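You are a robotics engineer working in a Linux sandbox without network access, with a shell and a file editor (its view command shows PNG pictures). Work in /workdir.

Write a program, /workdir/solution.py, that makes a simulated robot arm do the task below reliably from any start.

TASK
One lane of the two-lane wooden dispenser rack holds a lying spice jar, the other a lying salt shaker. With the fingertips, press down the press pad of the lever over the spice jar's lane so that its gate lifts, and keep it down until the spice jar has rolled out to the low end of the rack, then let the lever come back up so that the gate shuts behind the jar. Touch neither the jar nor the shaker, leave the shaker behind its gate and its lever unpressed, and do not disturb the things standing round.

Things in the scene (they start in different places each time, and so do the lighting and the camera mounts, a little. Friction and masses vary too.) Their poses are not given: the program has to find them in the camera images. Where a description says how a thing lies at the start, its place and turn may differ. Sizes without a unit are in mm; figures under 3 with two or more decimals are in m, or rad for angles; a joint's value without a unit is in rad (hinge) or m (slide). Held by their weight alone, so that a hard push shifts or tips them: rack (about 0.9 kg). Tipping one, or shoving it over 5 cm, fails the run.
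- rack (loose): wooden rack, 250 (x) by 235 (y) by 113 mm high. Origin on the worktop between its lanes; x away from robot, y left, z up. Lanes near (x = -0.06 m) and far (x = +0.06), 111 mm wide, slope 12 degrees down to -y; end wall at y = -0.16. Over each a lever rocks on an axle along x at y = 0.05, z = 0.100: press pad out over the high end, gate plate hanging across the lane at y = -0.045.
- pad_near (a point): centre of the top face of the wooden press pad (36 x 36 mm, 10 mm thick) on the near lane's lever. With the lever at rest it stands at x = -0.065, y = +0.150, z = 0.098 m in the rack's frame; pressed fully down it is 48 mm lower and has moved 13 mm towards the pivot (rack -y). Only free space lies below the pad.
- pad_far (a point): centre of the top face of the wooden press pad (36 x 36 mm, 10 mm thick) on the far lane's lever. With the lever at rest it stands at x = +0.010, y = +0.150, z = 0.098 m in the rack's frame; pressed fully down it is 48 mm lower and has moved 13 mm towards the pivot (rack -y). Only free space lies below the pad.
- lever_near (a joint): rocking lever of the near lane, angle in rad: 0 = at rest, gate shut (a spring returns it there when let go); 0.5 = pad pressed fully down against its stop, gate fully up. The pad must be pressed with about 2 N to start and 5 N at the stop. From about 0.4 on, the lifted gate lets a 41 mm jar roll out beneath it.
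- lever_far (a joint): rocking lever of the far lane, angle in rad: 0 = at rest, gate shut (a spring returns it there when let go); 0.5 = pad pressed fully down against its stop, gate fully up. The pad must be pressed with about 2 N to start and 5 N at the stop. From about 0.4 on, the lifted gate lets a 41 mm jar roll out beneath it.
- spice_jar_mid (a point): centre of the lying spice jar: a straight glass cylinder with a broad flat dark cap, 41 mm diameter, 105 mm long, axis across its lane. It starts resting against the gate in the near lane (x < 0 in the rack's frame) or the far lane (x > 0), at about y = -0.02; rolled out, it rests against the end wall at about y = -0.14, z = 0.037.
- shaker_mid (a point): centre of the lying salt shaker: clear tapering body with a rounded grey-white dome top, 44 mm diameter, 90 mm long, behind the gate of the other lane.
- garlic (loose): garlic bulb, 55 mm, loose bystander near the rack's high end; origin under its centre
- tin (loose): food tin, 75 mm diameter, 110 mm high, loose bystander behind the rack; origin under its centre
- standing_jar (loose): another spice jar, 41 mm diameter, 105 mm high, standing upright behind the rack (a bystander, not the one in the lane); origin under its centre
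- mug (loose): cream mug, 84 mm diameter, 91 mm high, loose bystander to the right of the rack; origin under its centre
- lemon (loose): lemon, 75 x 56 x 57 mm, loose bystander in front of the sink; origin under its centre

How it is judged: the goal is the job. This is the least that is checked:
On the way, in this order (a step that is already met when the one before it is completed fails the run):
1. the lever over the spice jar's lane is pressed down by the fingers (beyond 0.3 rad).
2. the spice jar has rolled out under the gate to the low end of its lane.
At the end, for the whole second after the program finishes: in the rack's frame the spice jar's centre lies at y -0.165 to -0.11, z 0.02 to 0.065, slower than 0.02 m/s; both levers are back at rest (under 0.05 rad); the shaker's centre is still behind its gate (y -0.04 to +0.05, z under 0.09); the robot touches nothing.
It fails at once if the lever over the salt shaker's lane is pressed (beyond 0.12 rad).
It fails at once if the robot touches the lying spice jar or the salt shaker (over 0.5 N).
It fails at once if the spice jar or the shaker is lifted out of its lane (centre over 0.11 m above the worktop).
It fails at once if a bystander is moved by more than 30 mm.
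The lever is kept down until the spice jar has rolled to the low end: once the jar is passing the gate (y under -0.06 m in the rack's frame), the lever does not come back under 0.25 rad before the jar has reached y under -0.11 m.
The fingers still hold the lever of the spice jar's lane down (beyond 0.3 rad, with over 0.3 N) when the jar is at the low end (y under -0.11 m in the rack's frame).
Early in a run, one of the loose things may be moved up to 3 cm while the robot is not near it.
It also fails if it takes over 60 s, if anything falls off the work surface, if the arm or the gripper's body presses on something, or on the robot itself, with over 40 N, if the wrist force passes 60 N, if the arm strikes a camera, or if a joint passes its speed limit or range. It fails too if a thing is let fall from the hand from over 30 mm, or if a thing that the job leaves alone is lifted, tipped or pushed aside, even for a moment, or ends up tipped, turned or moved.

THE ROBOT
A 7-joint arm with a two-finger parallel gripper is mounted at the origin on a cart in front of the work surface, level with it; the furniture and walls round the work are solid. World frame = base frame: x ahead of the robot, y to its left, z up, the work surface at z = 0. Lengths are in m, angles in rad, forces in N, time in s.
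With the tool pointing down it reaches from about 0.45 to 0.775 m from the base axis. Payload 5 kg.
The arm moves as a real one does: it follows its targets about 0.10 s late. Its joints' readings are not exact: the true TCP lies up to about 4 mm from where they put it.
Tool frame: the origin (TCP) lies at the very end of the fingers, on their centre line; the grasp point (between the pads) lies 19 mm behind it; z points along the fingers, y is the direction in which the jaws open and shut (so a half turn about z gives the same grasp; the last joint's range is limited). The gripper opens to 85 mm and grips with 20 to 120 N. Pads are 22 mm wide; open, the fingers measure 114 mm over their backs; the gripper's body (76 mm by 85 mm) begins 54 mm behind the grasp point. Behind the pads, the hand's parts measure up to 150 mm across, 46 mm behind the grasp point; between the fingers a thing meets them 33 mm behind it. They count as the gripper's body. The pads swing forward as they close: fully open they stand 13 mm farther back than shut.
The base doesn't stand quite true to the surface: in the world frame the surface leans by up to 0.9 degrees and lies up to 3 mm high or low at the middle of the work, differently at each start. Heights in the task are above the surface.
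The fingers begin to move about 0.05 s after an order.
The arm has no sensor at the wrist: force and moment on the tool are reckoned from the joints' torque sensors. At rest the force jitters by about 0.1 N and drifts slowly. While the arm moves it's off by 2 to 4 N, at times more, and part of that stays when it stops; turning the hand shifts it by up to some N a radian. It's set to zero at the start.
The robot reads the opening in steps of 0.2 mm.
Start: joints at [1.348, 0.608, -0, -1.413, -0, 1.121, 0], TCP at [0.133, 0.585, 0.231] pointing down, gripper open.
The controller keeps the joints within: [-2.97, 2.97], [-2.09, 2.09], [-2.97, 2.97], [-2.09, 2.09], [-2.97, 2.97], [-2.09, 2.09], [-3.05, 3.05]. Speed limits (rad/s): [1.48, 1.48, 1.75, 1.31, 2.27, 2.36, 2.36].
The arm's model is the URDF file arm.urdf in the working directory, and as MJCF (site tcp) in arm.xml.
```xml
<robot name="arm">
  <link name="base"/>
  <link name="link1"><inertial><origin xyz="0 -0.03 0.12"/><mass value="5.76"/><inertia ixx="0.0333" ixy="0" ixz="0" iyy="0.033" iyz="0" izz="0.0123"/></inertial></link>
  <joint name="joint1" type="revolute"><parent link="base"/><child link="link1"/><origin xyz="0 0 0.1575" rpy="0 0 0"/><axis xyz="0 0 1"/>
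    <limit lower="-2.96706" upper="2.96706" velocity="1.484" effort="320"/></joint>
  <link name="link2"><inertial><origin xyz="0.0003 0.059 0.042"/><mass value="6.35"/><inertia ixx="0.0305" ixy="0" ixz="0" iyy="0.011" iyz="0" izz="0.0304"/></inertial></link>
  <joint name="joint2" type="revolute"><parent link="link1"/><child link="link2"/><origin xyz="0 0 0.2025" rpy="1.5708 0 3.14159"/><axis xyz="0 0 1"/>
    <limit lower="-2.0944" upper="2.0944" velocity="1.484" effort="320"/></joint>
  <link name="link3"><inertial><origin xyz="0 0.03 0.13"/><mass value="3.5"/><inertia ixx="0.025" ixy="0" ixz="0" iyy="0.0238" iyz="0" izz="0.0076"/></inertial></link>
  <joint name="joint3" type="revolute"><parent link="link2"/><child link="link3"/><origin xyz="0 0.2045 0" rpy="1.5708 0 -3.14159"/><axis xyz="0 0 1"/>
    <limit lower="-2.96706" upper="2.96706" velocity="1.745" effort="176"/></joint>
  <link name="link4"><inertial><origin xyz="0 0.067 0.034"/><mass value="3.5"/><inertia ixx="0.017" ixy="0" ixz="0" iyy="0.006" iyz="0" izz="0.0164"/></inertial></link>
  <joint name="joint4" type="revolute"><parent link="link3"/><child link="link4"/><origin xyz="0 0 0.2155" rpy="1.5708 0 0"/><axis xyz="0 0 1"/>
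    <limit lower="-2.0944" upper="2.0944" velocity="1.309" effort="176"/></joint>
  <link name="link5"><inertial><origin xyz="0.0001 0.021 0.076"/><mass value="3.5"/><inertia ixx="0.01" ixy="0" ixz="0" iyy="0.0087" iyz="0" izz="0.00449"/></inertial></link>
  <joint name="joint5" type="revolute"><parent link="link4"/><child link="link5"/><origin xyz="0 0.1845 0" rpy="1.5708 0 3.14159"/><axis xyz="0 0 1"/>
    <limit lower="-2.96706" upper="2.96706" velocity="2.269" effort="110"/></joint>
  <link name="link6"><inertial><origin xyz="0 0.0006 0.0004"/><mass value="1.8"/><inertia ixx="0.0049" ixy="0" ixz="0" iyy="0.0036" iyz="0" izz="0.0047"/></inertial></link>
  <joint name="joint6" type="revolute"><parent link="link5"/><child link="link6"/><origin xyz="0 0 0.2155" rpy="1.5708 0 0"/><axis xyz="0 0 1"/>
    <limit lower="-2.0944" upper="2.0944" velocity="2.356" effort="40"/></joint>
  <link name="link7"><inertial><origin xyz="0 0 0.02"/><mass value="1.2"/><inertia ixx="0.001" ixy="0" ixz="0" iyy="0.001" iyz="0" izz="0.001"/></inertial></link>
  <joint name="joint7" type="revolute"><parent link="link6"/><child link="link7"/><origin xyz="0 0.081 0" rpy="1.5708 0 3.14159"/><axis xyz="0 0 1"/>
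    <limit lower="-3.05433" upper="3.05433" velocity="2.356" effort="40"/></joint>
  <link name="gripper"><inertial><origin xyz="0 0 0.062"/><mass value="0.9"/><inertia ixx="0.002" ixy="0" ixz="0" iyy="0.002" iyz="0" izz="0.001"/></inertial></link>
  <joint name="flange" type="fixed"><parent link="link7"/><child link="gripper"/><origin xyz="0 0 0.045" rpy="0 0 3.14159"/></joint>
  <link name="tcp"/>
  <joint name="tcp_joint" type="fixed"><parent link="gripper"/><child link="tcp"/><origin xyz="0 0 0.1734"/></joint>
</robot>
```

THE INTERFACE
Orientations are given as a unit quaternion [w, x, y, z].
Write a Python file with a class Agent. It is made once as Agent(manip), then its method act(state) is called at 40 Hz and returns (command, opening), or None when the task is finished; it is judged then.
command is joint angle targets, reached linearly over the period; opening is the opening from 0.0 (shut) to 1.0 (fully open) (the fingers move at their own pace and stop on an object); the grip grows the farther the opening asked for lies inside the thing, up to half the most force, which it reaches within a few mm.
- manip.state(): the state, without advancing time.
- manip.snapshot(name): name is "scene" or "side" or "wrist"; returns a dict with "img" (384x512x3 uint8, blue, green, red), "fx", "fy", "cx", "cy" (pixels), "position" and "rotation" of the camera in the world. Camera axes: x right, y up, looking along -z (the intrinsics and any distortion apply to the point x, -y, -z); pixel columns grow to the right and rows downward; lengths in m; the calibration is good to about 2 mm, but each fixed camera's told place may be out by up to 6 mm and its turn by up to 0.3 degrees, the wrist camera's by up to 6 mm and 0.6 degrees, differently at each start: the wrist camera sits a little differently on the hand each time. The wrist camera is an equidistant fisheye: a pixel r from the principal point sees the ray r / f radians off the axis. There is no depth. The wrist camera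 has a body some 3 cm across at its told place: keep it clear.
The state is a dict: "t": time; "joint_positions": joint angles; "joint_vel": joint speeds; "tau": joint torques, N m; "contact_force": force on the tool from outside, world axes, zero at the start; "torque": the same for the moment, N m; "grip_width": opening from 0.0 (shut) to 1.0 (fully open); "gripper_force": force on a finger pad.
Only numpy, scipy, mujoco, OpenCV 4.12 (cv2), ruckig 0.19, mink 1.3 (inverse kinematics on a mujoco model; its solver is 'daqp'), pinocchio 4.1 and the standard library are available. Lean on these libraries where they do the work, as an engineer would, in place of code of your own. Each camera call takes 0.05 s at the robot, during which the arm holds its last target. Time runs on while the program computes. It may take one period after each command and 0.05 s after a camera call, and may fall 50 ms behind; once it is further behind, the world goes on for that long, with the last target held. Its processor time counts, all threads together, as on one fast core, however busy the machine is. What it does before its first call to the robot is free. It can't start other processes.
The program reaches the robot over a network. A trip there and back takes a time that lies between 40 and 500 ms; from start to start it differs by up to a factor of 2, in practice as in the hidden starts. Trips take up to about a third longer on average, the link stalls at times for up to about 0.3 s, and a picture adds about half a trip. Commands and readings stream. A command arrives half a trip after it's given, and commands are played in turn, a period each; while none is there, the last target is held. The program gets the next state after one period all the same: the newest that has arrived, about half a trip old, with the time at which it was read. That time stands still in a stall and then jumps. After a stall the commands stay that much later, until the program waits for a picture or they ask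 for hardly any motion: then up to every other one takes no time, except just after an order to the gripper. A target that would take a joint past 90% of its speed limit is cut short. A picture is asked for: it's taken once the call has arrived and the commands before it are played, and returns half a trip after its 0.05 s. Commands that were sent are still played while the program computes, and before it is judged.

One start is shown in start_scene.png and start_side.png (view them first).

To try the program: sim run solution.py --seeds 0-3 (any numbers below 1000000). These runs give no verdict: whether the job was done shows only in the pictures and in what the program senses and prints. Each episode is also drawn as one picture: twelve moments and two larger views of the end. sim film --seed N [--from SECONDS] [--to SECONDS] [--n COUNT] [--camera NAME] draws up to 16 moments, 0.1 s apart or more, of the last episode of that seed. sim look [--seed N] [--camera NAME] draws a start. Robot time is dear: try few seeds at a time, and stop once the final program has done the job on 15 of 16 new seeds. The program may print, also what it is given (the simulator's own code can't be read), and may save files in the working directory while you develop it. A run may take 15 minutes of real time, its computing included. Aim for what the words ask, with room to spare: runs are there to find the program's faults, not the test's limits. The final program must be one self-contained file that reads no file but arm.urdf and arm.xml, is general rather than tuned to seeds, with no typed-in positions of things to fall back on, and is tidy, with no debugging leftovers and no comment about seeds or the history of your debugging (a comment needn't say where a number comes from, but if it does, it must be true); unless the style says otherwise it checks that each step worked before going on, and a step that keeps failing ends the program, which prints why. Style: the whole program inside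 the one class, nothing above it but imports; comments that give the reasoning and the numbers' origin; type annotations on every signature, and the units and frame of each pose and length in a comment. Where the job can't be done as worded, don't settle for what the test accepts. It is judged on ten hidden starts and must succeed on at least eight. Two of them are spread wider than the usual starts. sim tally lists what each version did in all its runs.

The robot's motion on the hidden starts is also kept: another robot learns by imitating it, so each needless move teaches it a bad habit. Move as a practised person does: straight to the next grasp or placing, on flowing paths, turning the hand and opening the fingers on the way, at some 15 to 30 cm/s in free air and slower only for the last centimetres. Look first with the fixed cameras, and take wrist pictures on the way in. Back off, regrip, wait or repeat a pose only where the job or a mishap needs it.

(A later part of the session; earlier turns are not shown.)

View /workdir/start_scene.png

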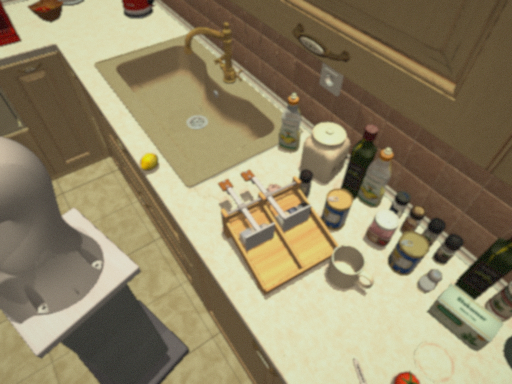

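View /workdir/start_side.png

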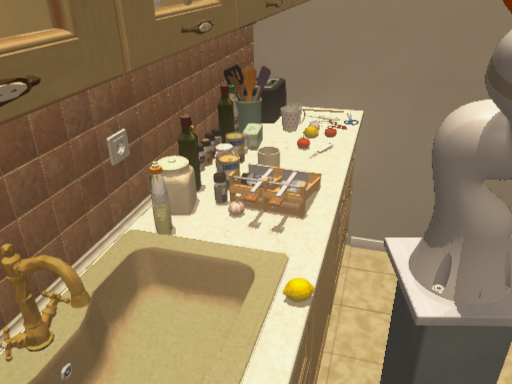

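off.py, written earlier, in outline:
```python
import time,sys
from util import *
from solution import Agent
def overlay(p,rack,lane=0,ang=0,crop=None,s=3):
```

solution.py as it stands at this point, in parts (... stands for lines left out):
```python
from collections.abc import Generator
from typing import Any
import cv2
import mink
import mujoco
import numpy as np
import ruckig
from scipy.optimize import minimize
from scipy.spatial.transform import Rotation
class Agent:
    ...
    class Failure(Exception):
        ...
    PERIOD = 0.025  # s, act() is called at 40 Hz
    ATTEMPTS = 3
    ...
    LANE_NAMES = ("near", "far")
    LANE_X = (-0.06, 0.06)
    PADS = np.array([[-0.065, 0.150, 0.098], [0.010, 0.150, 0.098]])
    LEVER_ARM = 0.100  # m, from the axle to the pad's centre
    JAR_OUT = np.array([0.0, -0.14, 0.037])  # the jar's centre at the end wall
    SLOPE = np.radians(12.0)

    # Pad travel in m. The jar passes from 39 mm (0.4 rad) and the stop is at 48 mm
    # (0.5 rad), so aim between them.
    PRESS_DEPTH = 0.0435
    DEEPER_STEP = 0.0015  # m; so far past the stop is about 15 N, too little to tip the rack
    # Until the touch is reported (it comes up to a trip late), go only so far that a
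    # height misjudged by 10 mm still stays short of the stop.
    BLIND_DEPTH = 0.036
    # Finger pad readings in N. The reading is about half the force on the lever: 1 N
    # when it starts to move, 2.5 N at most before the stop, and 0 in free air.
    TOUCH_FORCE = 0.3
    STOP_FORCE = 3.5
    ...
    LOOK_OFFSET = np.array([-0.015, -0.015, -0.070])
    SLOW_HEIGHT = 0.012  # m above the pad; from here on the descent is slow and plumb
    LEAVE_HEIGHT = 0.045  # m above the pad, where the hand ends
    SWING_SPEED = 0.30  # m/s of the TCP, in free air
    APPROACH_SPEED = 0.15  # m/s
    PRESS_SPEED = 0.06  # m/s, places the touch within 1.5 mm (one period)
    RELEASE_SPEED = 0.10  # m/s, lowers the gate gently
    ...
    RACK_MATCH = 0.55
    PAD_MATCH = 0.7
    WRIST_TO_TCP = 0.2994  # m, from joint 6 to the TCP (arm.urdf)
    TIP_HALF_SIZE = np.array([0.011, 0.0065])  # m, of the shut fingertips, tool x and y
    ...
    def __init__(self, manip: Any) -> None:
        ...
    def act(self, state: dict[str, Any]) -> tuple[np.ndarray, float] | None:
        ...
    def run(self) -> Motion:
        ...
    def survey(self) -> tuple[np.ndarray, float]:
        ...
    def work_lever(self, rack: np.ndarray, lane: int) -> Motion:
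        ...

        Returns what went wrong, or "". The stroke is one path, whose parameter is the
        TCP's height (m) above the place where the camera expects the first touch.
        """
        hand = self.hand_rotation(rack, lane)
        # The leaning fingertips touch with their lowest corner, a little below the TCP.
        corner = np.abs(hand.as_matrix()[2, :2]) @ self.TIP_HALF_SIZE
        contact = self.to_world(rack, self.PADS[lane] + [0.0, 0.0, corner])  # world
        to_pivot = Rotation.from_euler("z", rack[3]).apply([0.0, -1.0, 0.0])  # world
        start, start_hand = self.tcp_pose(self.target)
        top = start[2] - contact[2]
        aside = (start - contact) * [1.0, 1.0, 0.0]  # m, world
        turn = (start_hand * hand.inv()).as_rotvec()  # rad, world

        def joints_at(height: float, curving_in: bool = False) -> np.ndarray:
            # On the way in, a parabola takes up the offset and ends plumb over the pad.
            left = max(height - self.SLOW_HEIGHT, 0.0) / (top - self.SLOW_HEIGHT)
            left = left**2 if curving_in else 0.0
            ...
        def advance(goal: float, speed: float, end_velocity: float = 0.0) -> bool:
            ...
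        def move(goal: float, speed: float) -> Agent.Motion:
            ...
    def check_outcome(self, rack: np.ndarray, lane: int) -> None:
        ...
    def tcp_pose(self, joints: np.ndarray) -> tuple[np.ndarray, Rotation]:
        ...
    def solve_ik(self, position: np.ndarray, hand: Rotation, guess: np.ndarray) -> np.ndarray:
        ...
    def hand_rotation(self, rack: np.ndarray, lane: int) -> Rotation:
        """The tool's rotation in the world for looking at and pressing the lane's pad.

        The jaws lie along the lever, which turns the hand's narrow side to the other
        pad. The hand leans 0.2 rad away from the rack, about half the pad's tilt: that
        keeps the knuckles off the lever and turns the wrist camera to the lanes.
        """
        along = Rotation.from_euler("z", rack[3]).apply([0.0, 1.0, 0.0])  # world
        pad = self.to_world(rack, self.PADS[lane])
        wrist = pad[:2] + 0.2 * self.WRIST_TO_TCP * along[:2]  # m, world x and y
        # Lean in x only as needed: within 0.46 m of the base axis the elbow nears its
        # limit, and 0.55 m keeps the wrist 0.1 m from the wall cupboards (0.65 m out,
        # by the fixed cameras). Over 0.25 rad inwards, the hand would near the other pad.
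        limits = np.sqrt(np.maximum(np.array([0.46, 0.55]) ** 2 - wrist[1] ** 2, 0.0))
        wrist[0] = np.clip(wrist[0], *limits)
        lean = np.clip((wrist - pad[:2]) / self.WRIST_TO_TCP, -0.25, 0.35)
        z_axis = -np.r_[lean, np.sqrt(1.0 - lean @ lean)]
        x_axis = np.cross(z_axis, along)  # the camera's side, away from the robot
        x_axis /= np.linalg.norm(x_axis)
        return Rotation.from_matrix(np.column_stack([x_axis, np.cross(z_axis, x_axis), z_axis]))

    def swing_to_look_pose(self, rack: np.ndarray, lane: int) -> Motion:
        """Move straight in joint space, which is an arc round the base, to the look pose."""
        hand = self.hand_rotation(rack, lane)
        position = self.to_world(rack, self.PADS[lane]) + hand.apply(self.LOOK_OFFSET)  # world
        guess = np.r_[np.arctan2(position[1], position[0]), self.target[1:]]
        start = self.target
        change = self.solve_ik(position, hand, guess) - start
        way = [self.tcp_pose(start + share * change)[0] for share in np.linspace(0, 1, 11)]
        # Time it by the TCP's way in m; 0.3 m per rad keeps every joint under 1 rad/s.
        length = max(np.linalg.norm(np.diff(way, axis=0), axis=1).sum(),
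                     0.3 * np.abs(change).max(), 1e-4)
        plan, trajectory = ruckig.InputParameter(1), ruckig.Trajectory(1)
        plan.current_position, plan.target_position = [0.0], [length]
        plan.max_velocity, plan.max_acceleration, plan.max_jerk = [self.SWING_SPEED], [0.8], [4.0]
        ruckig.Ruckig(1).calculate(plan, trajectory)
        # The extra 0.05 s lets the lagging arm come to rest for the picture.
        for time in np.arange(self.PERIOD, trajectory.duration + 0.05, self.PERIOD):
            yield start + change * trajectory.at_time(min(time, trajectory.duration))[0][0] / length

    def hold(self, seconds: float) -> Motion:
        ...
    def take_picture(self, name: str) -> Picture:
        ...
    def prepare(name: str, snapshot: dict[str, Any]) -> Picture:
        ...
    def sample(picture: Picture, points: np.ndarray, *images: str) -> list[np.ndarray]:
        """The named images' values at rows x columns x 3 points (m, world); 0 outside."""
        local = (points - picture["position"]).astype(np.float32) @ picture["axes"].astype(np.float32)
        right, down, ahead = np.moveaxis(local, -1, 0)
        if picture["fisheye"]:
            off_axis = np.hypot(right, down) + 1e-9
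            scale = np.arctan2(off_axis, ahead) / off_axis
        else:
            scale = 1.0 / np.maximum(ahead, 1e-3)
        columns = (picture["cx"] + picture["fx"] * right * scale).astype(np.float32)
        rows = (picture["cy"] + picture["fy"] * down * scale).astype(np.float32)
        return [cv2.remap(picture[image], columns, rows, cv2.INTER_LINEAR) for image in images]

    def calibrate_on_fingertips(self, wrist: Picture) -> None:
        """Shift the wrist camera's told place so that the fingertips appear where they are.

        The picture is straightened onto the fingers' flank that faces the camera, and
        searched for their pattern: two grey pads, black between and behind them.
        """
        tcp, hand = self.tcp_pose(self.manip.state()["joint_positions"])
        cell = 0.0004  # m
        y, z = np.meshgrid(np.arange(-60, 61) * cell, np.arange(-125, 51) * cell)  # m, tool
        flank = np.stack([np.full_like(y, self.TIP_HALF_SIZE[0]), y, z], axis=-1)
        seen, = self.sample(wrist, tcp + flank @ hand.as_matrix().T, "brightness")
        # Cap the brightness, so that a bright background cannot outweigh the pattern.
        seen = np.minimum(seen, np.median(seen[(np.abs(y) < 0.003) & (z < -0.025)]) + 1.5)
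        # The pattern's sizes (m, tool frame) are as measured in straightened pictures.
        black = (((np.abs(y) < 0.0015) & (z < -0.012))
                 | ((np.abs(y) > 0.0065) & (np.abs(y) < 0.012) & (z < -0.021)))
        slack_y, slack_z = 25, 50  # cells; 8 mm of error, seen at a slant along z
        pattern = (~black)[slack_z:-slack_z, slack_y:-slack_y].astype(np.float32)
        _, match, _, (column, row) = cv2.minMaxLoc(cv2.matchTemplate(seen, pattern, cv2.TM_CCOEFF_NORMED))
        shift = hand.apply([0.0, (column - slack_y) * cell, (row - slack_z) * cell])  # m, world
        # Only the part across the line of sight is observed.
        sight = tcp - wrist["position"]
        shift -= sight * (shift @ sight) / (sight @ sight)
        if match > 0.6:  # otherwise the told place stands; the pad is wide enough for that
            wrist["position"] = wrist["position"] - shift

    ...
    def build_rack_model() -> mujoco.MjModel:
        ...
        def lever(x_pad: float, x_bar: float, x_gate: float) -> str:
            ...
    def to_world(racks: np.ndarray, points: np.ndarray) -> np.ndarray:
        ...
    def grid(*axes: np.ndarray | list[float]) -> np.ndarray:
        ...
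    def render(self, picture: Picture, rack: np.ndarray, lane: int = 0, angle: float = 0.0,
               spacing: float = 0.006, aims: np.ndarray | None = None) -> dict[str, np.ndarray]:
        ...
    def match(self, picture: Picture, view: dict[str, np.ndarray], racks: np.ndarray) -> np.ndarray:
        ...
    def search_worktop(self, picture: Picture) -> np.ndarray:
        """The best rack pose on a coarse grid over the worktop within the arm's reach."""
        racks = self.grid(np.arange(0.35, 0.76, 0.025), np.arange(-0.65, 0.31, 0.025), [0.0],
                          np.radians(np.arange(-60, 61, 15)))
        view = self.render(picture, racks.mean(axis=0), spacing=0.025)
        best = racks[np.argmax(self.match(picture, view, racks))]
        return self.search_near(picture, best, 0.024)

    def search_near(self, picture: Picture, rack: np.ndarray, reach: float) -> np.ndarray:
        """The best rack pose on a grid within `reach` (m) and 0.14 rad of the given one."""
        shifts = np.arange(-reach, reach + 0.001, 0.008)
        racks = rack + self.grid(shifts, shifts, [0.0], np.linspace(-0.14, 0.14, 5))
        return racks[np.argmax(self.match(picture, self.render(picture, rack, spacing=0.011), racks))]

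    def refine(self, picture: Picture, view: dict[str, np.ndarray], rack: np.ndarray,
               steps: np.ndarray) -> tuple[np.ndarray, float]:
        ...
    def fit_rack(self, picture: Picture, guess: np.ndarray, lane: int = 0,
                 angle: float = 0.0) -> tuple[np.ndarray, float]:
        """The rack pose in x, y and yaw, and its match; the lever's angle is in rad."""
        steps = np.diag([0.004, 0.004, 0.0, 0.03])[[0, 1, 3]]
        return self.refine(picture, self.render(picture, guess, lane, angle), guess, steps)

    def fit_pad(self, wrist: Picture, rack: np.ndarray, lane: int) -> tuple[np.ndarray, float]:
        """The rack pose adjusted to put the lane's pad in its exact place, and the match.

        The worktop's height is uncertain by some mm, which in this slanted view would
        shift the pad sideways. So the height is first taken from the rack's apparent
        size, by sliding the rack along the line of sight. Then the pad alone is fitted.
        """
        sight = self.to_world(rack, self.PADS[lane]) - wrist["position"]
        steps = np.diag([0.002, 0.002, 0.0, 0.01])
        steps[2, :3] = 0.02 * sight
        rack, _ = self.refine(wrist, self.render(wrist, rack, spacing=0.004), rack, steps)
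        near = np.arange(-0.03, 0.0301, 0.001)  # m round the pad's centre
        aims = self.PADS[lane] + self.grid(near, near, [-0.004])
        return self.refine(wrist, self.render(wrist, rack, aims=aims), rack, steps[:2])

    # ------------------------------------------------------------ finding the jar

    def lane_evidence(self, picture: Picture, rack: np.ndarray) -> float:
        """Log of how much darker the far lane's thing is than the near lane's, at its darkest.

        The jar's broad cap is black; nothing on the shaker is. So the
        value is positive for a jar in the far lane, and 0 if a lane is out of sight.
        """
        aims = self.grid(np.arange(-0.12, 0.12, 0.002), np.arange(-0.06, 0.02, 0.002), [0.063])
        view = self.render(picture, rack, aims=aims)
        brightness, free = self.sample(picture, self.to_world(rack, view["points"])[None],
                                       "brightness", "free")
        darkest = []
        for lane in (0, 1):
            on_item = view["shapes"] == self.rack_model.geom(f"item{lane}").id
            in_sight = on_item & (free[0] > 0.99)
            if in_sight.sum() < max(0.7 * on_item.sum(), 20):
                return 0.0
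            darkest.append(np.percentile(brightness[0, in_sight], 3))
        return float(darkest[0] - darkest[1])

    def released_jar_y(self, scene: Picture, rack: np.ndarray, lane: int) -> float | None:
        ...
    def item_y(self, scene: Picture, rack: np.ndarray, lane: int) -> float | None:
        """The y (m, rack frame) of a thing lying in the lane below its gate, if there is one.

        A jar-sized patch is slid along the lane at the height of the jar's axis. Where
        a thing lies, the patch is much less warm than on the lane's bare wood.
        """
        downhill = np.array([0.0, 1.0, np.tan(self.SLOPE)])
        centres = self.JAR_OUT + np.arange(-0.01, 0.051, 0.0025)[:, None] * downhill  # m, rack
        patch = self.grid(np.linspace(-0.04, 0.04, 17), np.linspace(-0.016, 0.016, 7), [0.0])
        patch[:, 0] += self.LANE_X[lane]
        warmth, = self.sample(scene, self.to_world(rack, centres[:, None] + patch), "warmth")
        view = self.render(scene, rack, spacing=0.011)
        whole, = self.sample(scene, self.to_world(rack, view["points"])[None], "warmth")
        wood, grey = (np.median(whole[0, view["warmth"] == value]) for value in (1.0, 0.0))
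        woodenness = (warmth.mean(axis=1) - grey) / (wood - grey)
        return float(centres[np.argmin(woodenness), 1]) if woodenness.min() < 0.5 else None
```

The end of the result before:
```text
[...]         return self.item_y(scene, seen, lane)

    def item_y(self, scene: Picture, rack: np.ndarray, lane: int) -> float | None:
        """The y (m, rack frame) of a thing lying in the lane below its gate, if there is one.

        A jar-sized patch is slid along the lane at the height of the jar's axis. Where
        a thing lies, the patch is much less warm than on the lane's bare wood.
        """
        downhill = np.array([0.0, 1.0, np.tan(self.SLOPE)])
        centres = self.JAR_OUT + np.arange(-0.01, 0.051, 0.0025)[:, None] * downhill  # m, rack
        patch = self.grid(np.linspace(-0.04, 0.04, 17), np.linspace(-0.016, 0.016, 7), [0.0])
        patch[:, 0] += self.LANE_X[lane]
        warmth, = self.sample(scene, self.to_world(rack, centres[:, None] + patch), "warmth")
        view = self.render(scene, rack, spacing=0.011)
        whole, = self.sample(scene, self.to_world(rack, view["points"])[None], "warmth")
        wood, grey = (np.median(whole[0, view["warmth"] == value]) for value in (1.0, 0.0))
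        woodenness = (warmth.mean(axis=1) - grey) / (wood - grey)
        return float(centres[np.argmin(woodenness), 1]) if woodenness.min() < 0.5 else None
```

```bash
cd /workdir; python - <<'E'
s=open('solution.py').read()
def rep(a,b):
    global s
    assert s.count(a)==1,a
    s=s.replace(a,b)
rep("PRESS_DEPTH = 0.0435","PRESS_DEPTH = 0.043")
rep('''    DEEPER_STEP = 0.0015  # m; so far past the stop is about 15 N, too little to tip the rack
''','''    # One such step (m) past the stop makes up to about 20 N, so the force is read after each.
    DEEPER_STEP = 0.001
''')
rep("makes up to about 20 N, so the force is read after each.","adds about 9 N, short of the 23 N that lift the rack.")
rep('''        local = (points - picture["position"]).astype(np.float32) @ picture["axes"].astype(np.float32)
        right, down, ahead = np.moveaxis(local, -1, 0)
''','''        offsets = (points - picture["position"]).astype(np.float32)
        right, down, ahead = np.moveaxis(offsets @ picture["axes"].astype(np.float32), -1, 0)
''')
rep('''        _, match, _, (column, row) = cv2.minMaxLoc(cv2.matchTemplate(seen, pattern, cv2.TM_CCOEFF_NORMED))
''','''        matches = cv2.matchTemplate(seen, pattern, cv2.TM_CCOEFF_NORMED)
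        _, match, _, (column, row) = cv2.minMaxLoc(matches)
''')
rep('''        return racks[np.argmax(self.match(picture, self.render(picture, rack, spacing=0.011), racks))]
''','''        view = self.render(picture, rack, spacing=0.011)
        return racks[np.argmax(self.match(picture, view, racks))]
''')
rep('''is. So the
        value is positive for a jar in the far lane, and 0 if a lane is out of sight.''','''is. So the value is positive
        for a jar in the far lane. It is 0 if a lane is out of sight.''')
rep('''        contact = self.to_world(rack, self.PADS[lane] + [0.0, 0.0, corner])  # world''','''        contact = self.to_world(rack, self.PADS[lane] + [0.0, 0.0, corner])  # m, world''')
rep("start, start_hand = self.tcp_pose(self.target)\n        top = start[2] - contact[2]\n","start, start_hand = self.tcp_pose(self.target)  # m, world\n        top = start[2] - contact[2]  # m, the height at which the stroke begins\n")
rep("pad = self.to_world(rack, self.PADS[lane])\n","pad = self.to_world(rack, self.PADS[lane])  # m, world\n")
rep("hand.apply(self.LOOK_OFFSET)  # world","hand.apply(self.LOOK_OFFSET)  # m, world")
rep("        racks = self.grid(np.arange(0.35","        # Bounds of the search in m, world; the rack's x axis points roughly away from the robot.\n        racks = self.grid(np.arange(0.35")
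rep("        aims = self.grid(np.arange(-0.12","        # The strip behind the gates, at the height of the things' axes (m, rack frame).\n        aims = self.grid(np.arange(-0.12")
rep("0.03])[[0, 1, 3]]","0.03])[[0, 1, 3]]  # m, m, rad")
rep("np.diag([0.002, 0.002, 0.0, 0.01])","np.diag([0.002, 0.002, 0.0, 0.01])  # m, m, m, rad")
rep("patch[:, 0] += self.LANE_X[lane]","patch[:, 0] += self.LANE_X[lane]  # m, rack frame")
open('solution.py','w').write(s)
E
grep -n -B1 "DEEPER_STEP =" solution.py; sim run solution.py --seeds 100-107
```

```text
49-    # One such step (m) past the stop adds about 9 N, short of the 23 N that lift the rack.
50:    DEEPER_STEP = 0.001
seed 100: ran (12.26 s, 0.52 s of it while the program computed)
  peaks (forces smoothed over 0.04 s; joint_speed as a share of its limit): {'wrist_N': 5.55, 'joint_speed': 0.33}
  printed:
    Done: the jar has rolled out of the far lane.
seed 101: ran (11.81 s, 0.56 s of it while the program computed)
  peaks (forces smoothed over 0.04 s; joint_speed as a share of its limit): {'wrist_N': 4.64, 'joint_speed': 0.35}
  printed:
    Done: the jar has rolled out of the near lane.
seed 102: ran (12.3 s, 0.54 s of it while the program computed)
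  peaks (forces smoothed over 0.04 s; joint_speed as a share of its limit): {'wrist_N': 5.77, 'joint_speed': 0.33}
  printed:
    Done: the jar has rolled out of the far lane.
seed 103: ran (11.25 s, 0.54 s of it while the program computed)
  peaks (forces smoothed over 0.04 s; joint_speed as a share of its limit): {'wrist_N': 4.85, 'joint_speed': 0.35}
  printed:
    Done: the jar has rolled out of the near lane.
seed 104: ran (11.15 s, 0.68 s of it while the program computed)
  peaks (forces smoothed over 0.04 s; joint_speed as a share of its limit): {'wrist_N': 5.03, 'joint_speed': 0.34}
  printed:
    Done: the jar has rolled out of the near lane.
seed 105: ran (10.42 s, 0.34 s of it while the program computed)
  peaks (forces smoothed over 0.04 s; joint_speed as a share of its limit): {'wrist_N': 4.86, 'joint_speed': 0.35}
  printed:
    Done: the jar has rolled out of the near lane.
seed 106: ran (11.94 s, 0.66 s of it while the program computed)
  peaks (forces smoothed over 0.04 s; joint_speed as a share of its limit): {'wrist_N': 6.11, 'joint_speed': 0.34}
  printed:
    Done: the jar has rolled out of the near lane.
seed 107: ran (12.29 s, 0.53 s of it while the program computed)
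  peaks (forces smoothed over 0.04 s; joint_speed as a share of its limit): {'wrist_N': 5.05, 'joint_speed': 0.33}
  printed:
    Done: the jar has rolled out of the far lane.
seed 100 drawn, picture: /workdir/pics/film_27_100.png
seed 101 drawn, picture: /workdir/pics/film_27_101.png
seed 102 drawn, picture: /workdir/pics/film_27_102.png
seed 103 drawn, picture: /workdir/pics/film_27_103.png
seed 104 drawn, picture: /workdir/pics/film_27_104.png
seed 105 drawn, picture: /workdir/pics/film_27_105.png
seed 106 drawn, picture: /workdir/pics/film_27_106.png
seed 107 drawn, picture: /workdir/pics/film_27_107.png
8 run
```

```bash
cd /workdir; sim run solution.py --seeds 108-115 | grep -v -e drawn -e printed; python - <<'E'
import cv2,glob,numpy as np
for b,name in((100,'z'),(108,'z2')):
    t=[]
    for s in range(b,b+8):
        im=cv2.imread(glob.glob(f'pics/film_*_{s}.png')[0])
        a=cv2.resize(im[0:225,0:300][80:200,100:250],(375,300));e=cv2.resize(im[450:675,900:1200][80:200,100:250],(375,300));w=im[700:1000,250:600]
        x=np.hstack([a,e,w]);cv2.putText(x,str(s),(5,25),0,.9,(255,0,0),2);t.append(x)
    cv2.imwrite(f'/tmp/{name}.png',np.hstack([np.vstack(t[:4]),np.vstack(t[4:])]))
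E
```

View /tmp/z.png

View /tmp/z2.png

```text
seed 108: ran (11.58 s, 0.28 s of it while the program computed)
  peaks (forces smoothed over 0.04 s; joint_speed as a share of its limit): {'wrist_N': 5.59, 'joint_speed': 0.35}
    Done: the jar has rolled out of the near lane.
seed 109: ran (11.22 s, 0.65 s of it while the program computed)
  peaks (forces smoothed over 0.04 s; joint_speed as a share of its limit): {'wrist_N': 4.67, 'joint_speed': 0.35}
    Done: the jar has rolled out of the near lane.
seed 110: ran (11.72 s, 0.41 s of it while the program computed)
  peaks (forces smoothed over 0.04 s; joint_speed as a share of its limit): {'wrist_N': 4.74, 'joint_speed': 0.33}
    Done: the jar has rolled out of the far lane.
seed 111: ran (11.92 s, 0.59 s of it while the program computed)
  peaks (forces smoothed over 0.04 s; joint_speed as a share of its limit): {'wrist_N': 4.71, 'joint_speed': 0.35}
    Done: the jar has rolled out of the near lane.
seed 112: ran (12.2 s, 0.33 s of it while the program computed)
  peaks (forces smoothed over 0.04 s; joint_speed as a share of its limit): {'wrist_N': 4.91, 'joint_speed': 0.34}
    Done: the jar has rolled out of the near lane.
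seed 113: ran (11.56 s, 0.21 s of it while the program computed)
  peaks (forces smoothed over 0.04 s; joint_speed as a share of its limit): {'wrist_N': 5.45, 'joint_speed': 0.35}
    Done: the jar has rolled out of the near lane.
seed 114: ran (11.63 s, 0.68 s of it while the program computed)
  peaks (forces smoothed over 0.04 s; joint_speed as a share of its limit): {'wrist_N': 5.76, 'joint_speed': 0.35}
    Done: the jar has rolled out of the near lane.
seed 115: ran (11.29 s, 0.5 s of it while the program computed)
  peaks (forces smoothed over 0.04 s; joint_speed as a share of its limit): {'wrist_N': 5.91, 'joint_speed': 0.33}
    Done: the jar has rolled out of the far lane.
8 run
```

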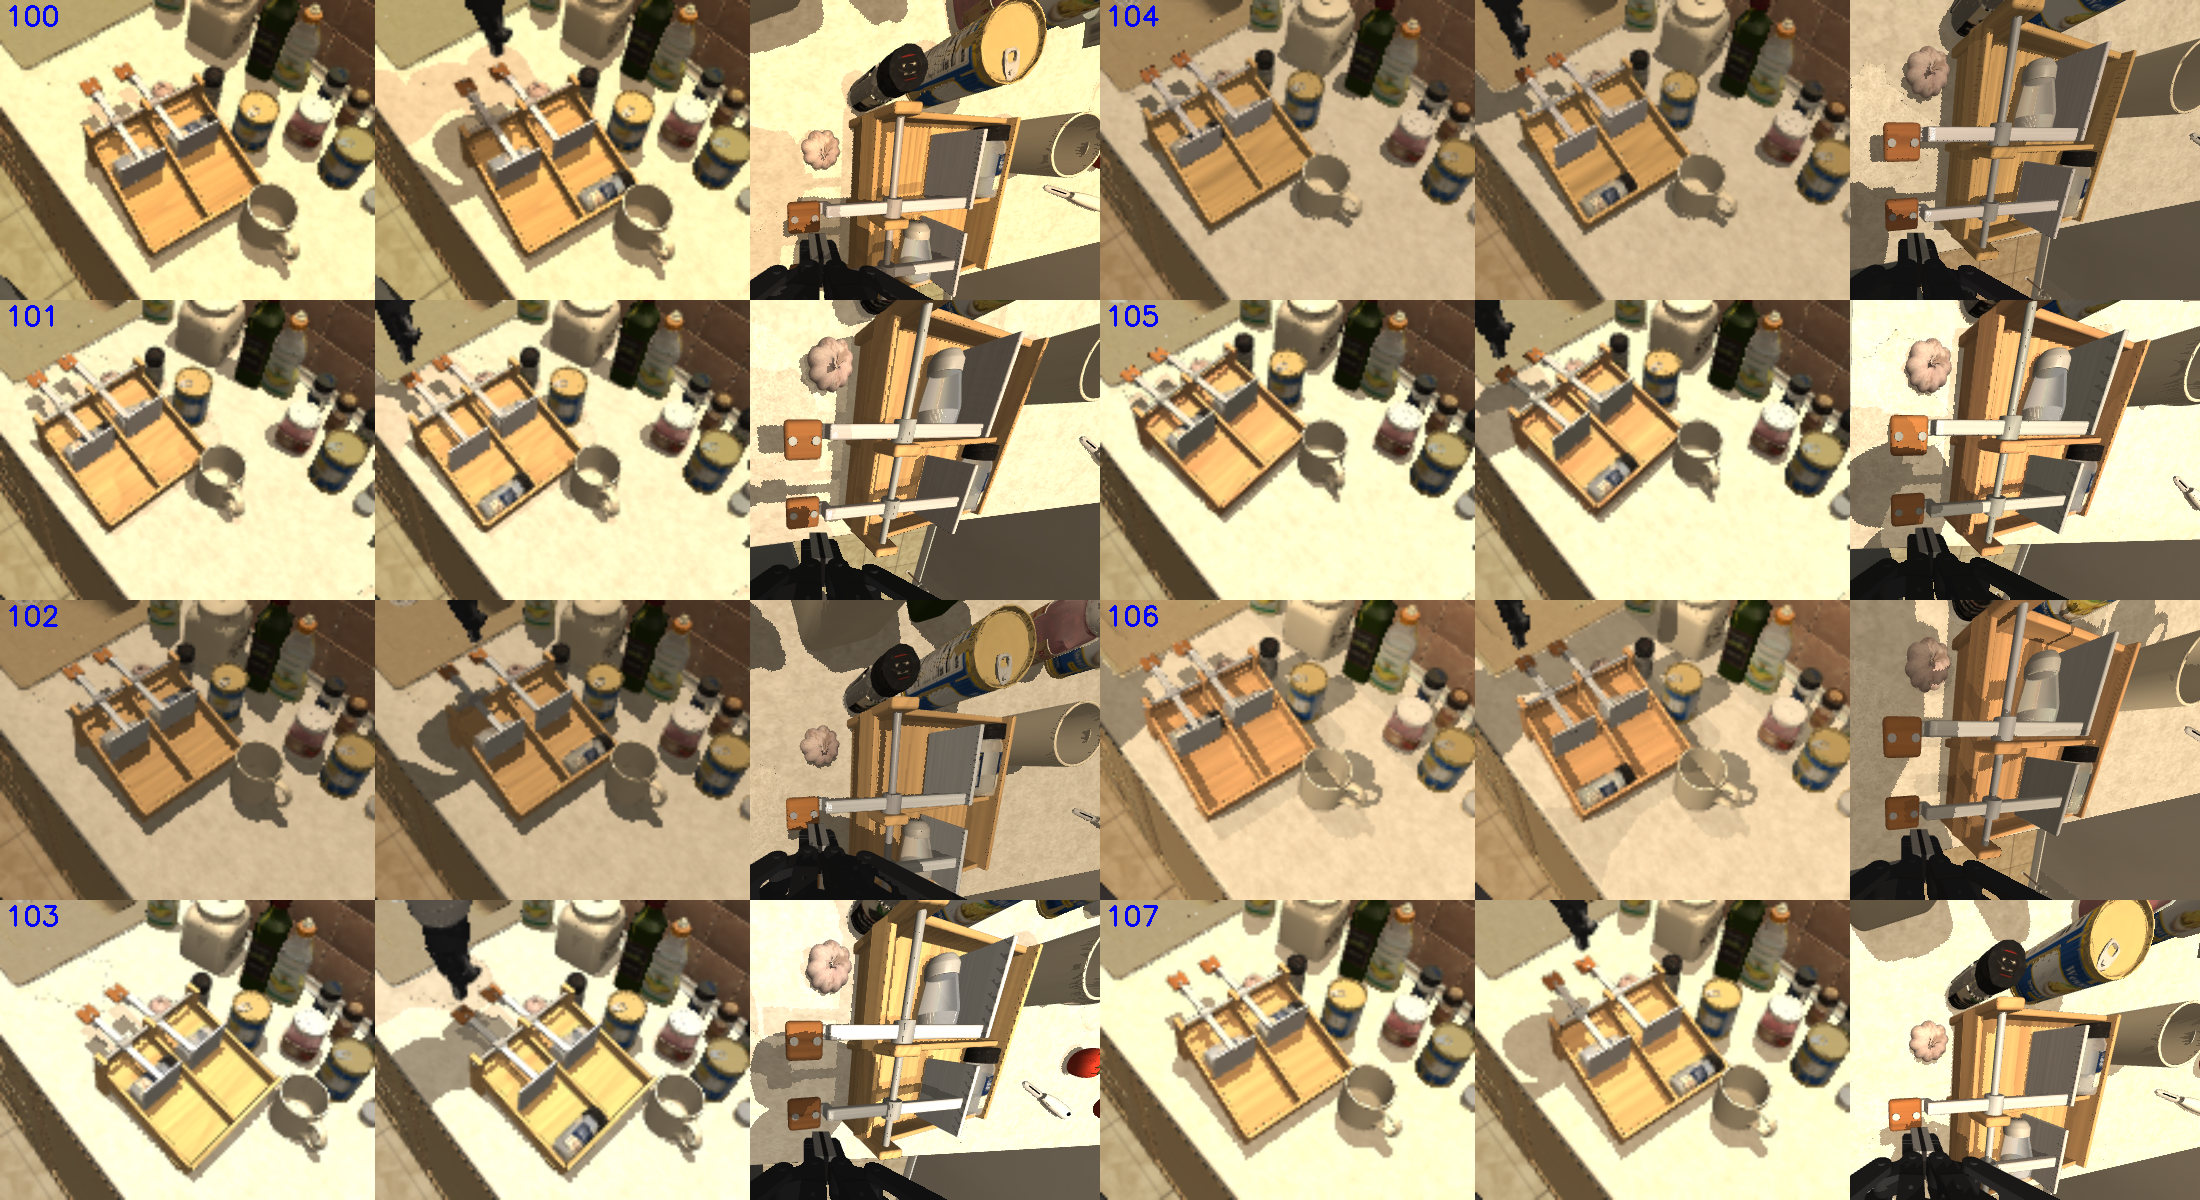

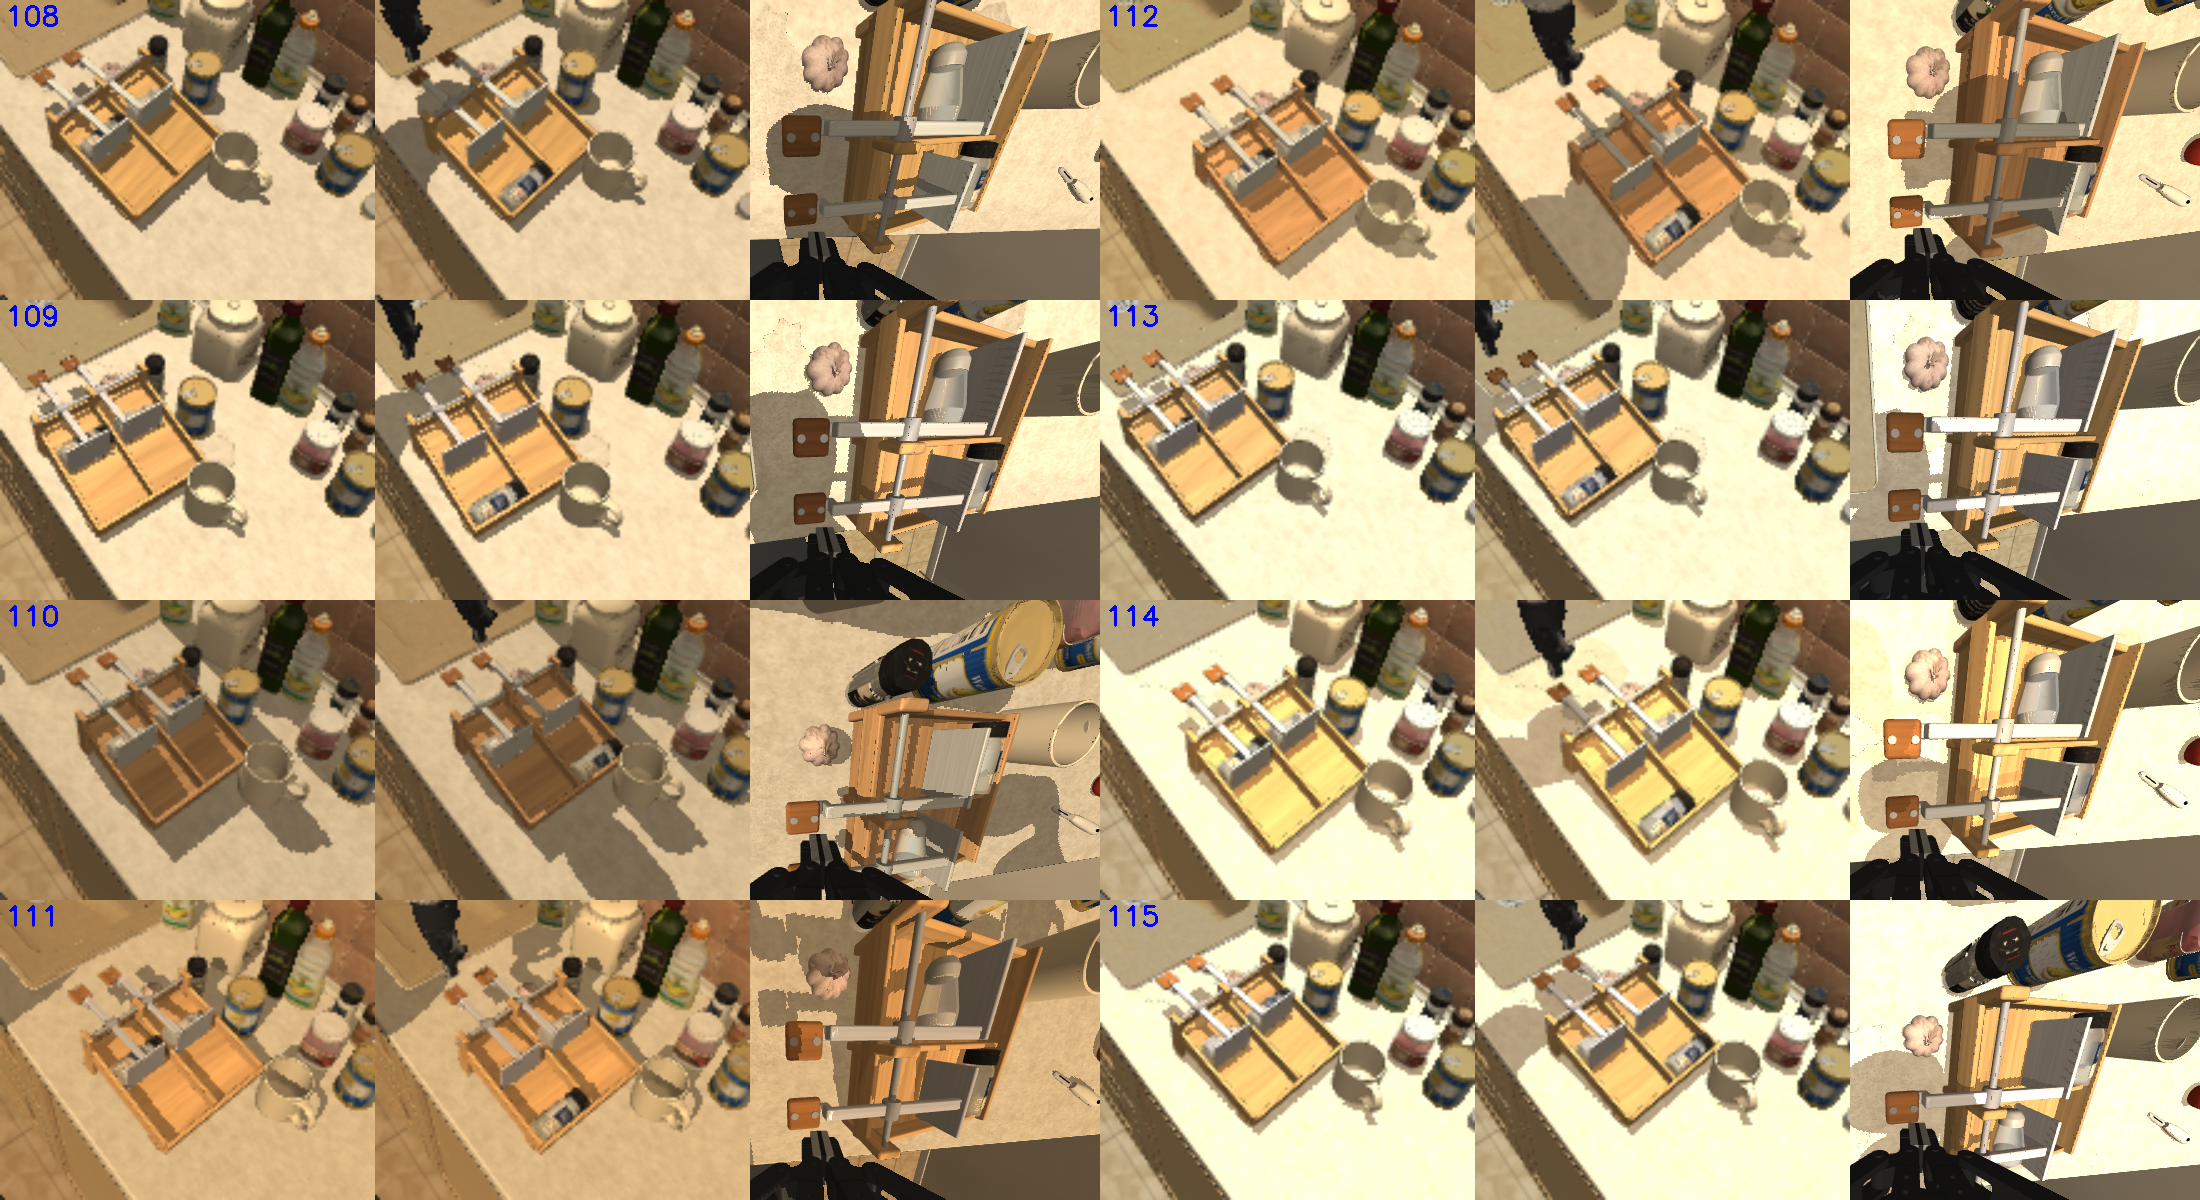

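```bash
cd /workdir; python - <<'E'
from off import *
import itertools
q0=np.array([1.348,.608,0,-1.413,0,1.121,0]);bad=[];n=0;worst=np.zeros(7)
for x,y,yaw,l in itertools.product([.39,.43,.48,.53],[-.5,-.4,-.3,-.17],[-.65,-.3,.1],[0,1]):
    r=np.array([x,y,0,yaw]);A.target=q0;n+=1
    try:
        for q in A.swing_to_look_pose(r,l): pass
        h=A.hand_rotation(r,l);q=A.solve_ik(A.to_world(r,A.PADS[l]+[0,-.012,-.05]),h,q);worst=np.maximum(worst,abs(q))
    except A.Failure: bad.append((x,y,yaw,l,A.to_world(r,A.PADS[l]).round(2)))
print(n,bad,worst)
E
sim tally solution.py; rm -f t1.py t2.py stoptest.py dbg.py mkdbg.py probe.py survey.py ev.py view.py off.py util.py; rm -rf data __pycache__; ls
```

```text
96 [] [0.7215 0.9716 0.     2.0644 0.4904 0.8618 0.9394]
version 1, probe.py: 8 runs, on seeds 0-7; peak wrist force 0 N, highest fall 0 mm, largest shift of a thing to be left alone 0 mm
version 2, survey.py: 1 runs, on seeds 0; peak wrist force 5 N, highest fall 0 mm, largest shift of a thing to be left alone 0 mm
version 3, dbg.py: 4 runs, on seeds 0-3; peak wrist force 6 N, highest fall 1 mm, largest shift of a thing to be left alone 0 mm
version 4, stoptest.py: 2 runs, on seeds 4,7; peak wrist force 24 N, highest fall 0 mm, largest shift of a thing to be left alone 1 mm
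version 5, t1.py: 2 runs, on seeds 2,5; peak wrist force 6 N, highest fall 1 mm, largest shift of a thing to be left alone 0 mm
version 6, t2.py: 1 runs, on seeds 6; peak wrist force 5 N, highest fall 0 mm, largest shift of a thing to be left alone 0 mm
version 7, t2.py: 1 runs, on seeds 6; peak wrist force 5 N, highest fall 0 mm, largest shift of a thing to be left alone 0 mm
version 8, solution.py as it stands: 16 runs, on seeds 100-115; peak wrist force 6 N, highest fall 1 mm, largest shift of a thing to be left alone 1 mm
arm.urdf
arm.xml
pics
solution.py
start_scene.png
start_side.png
```

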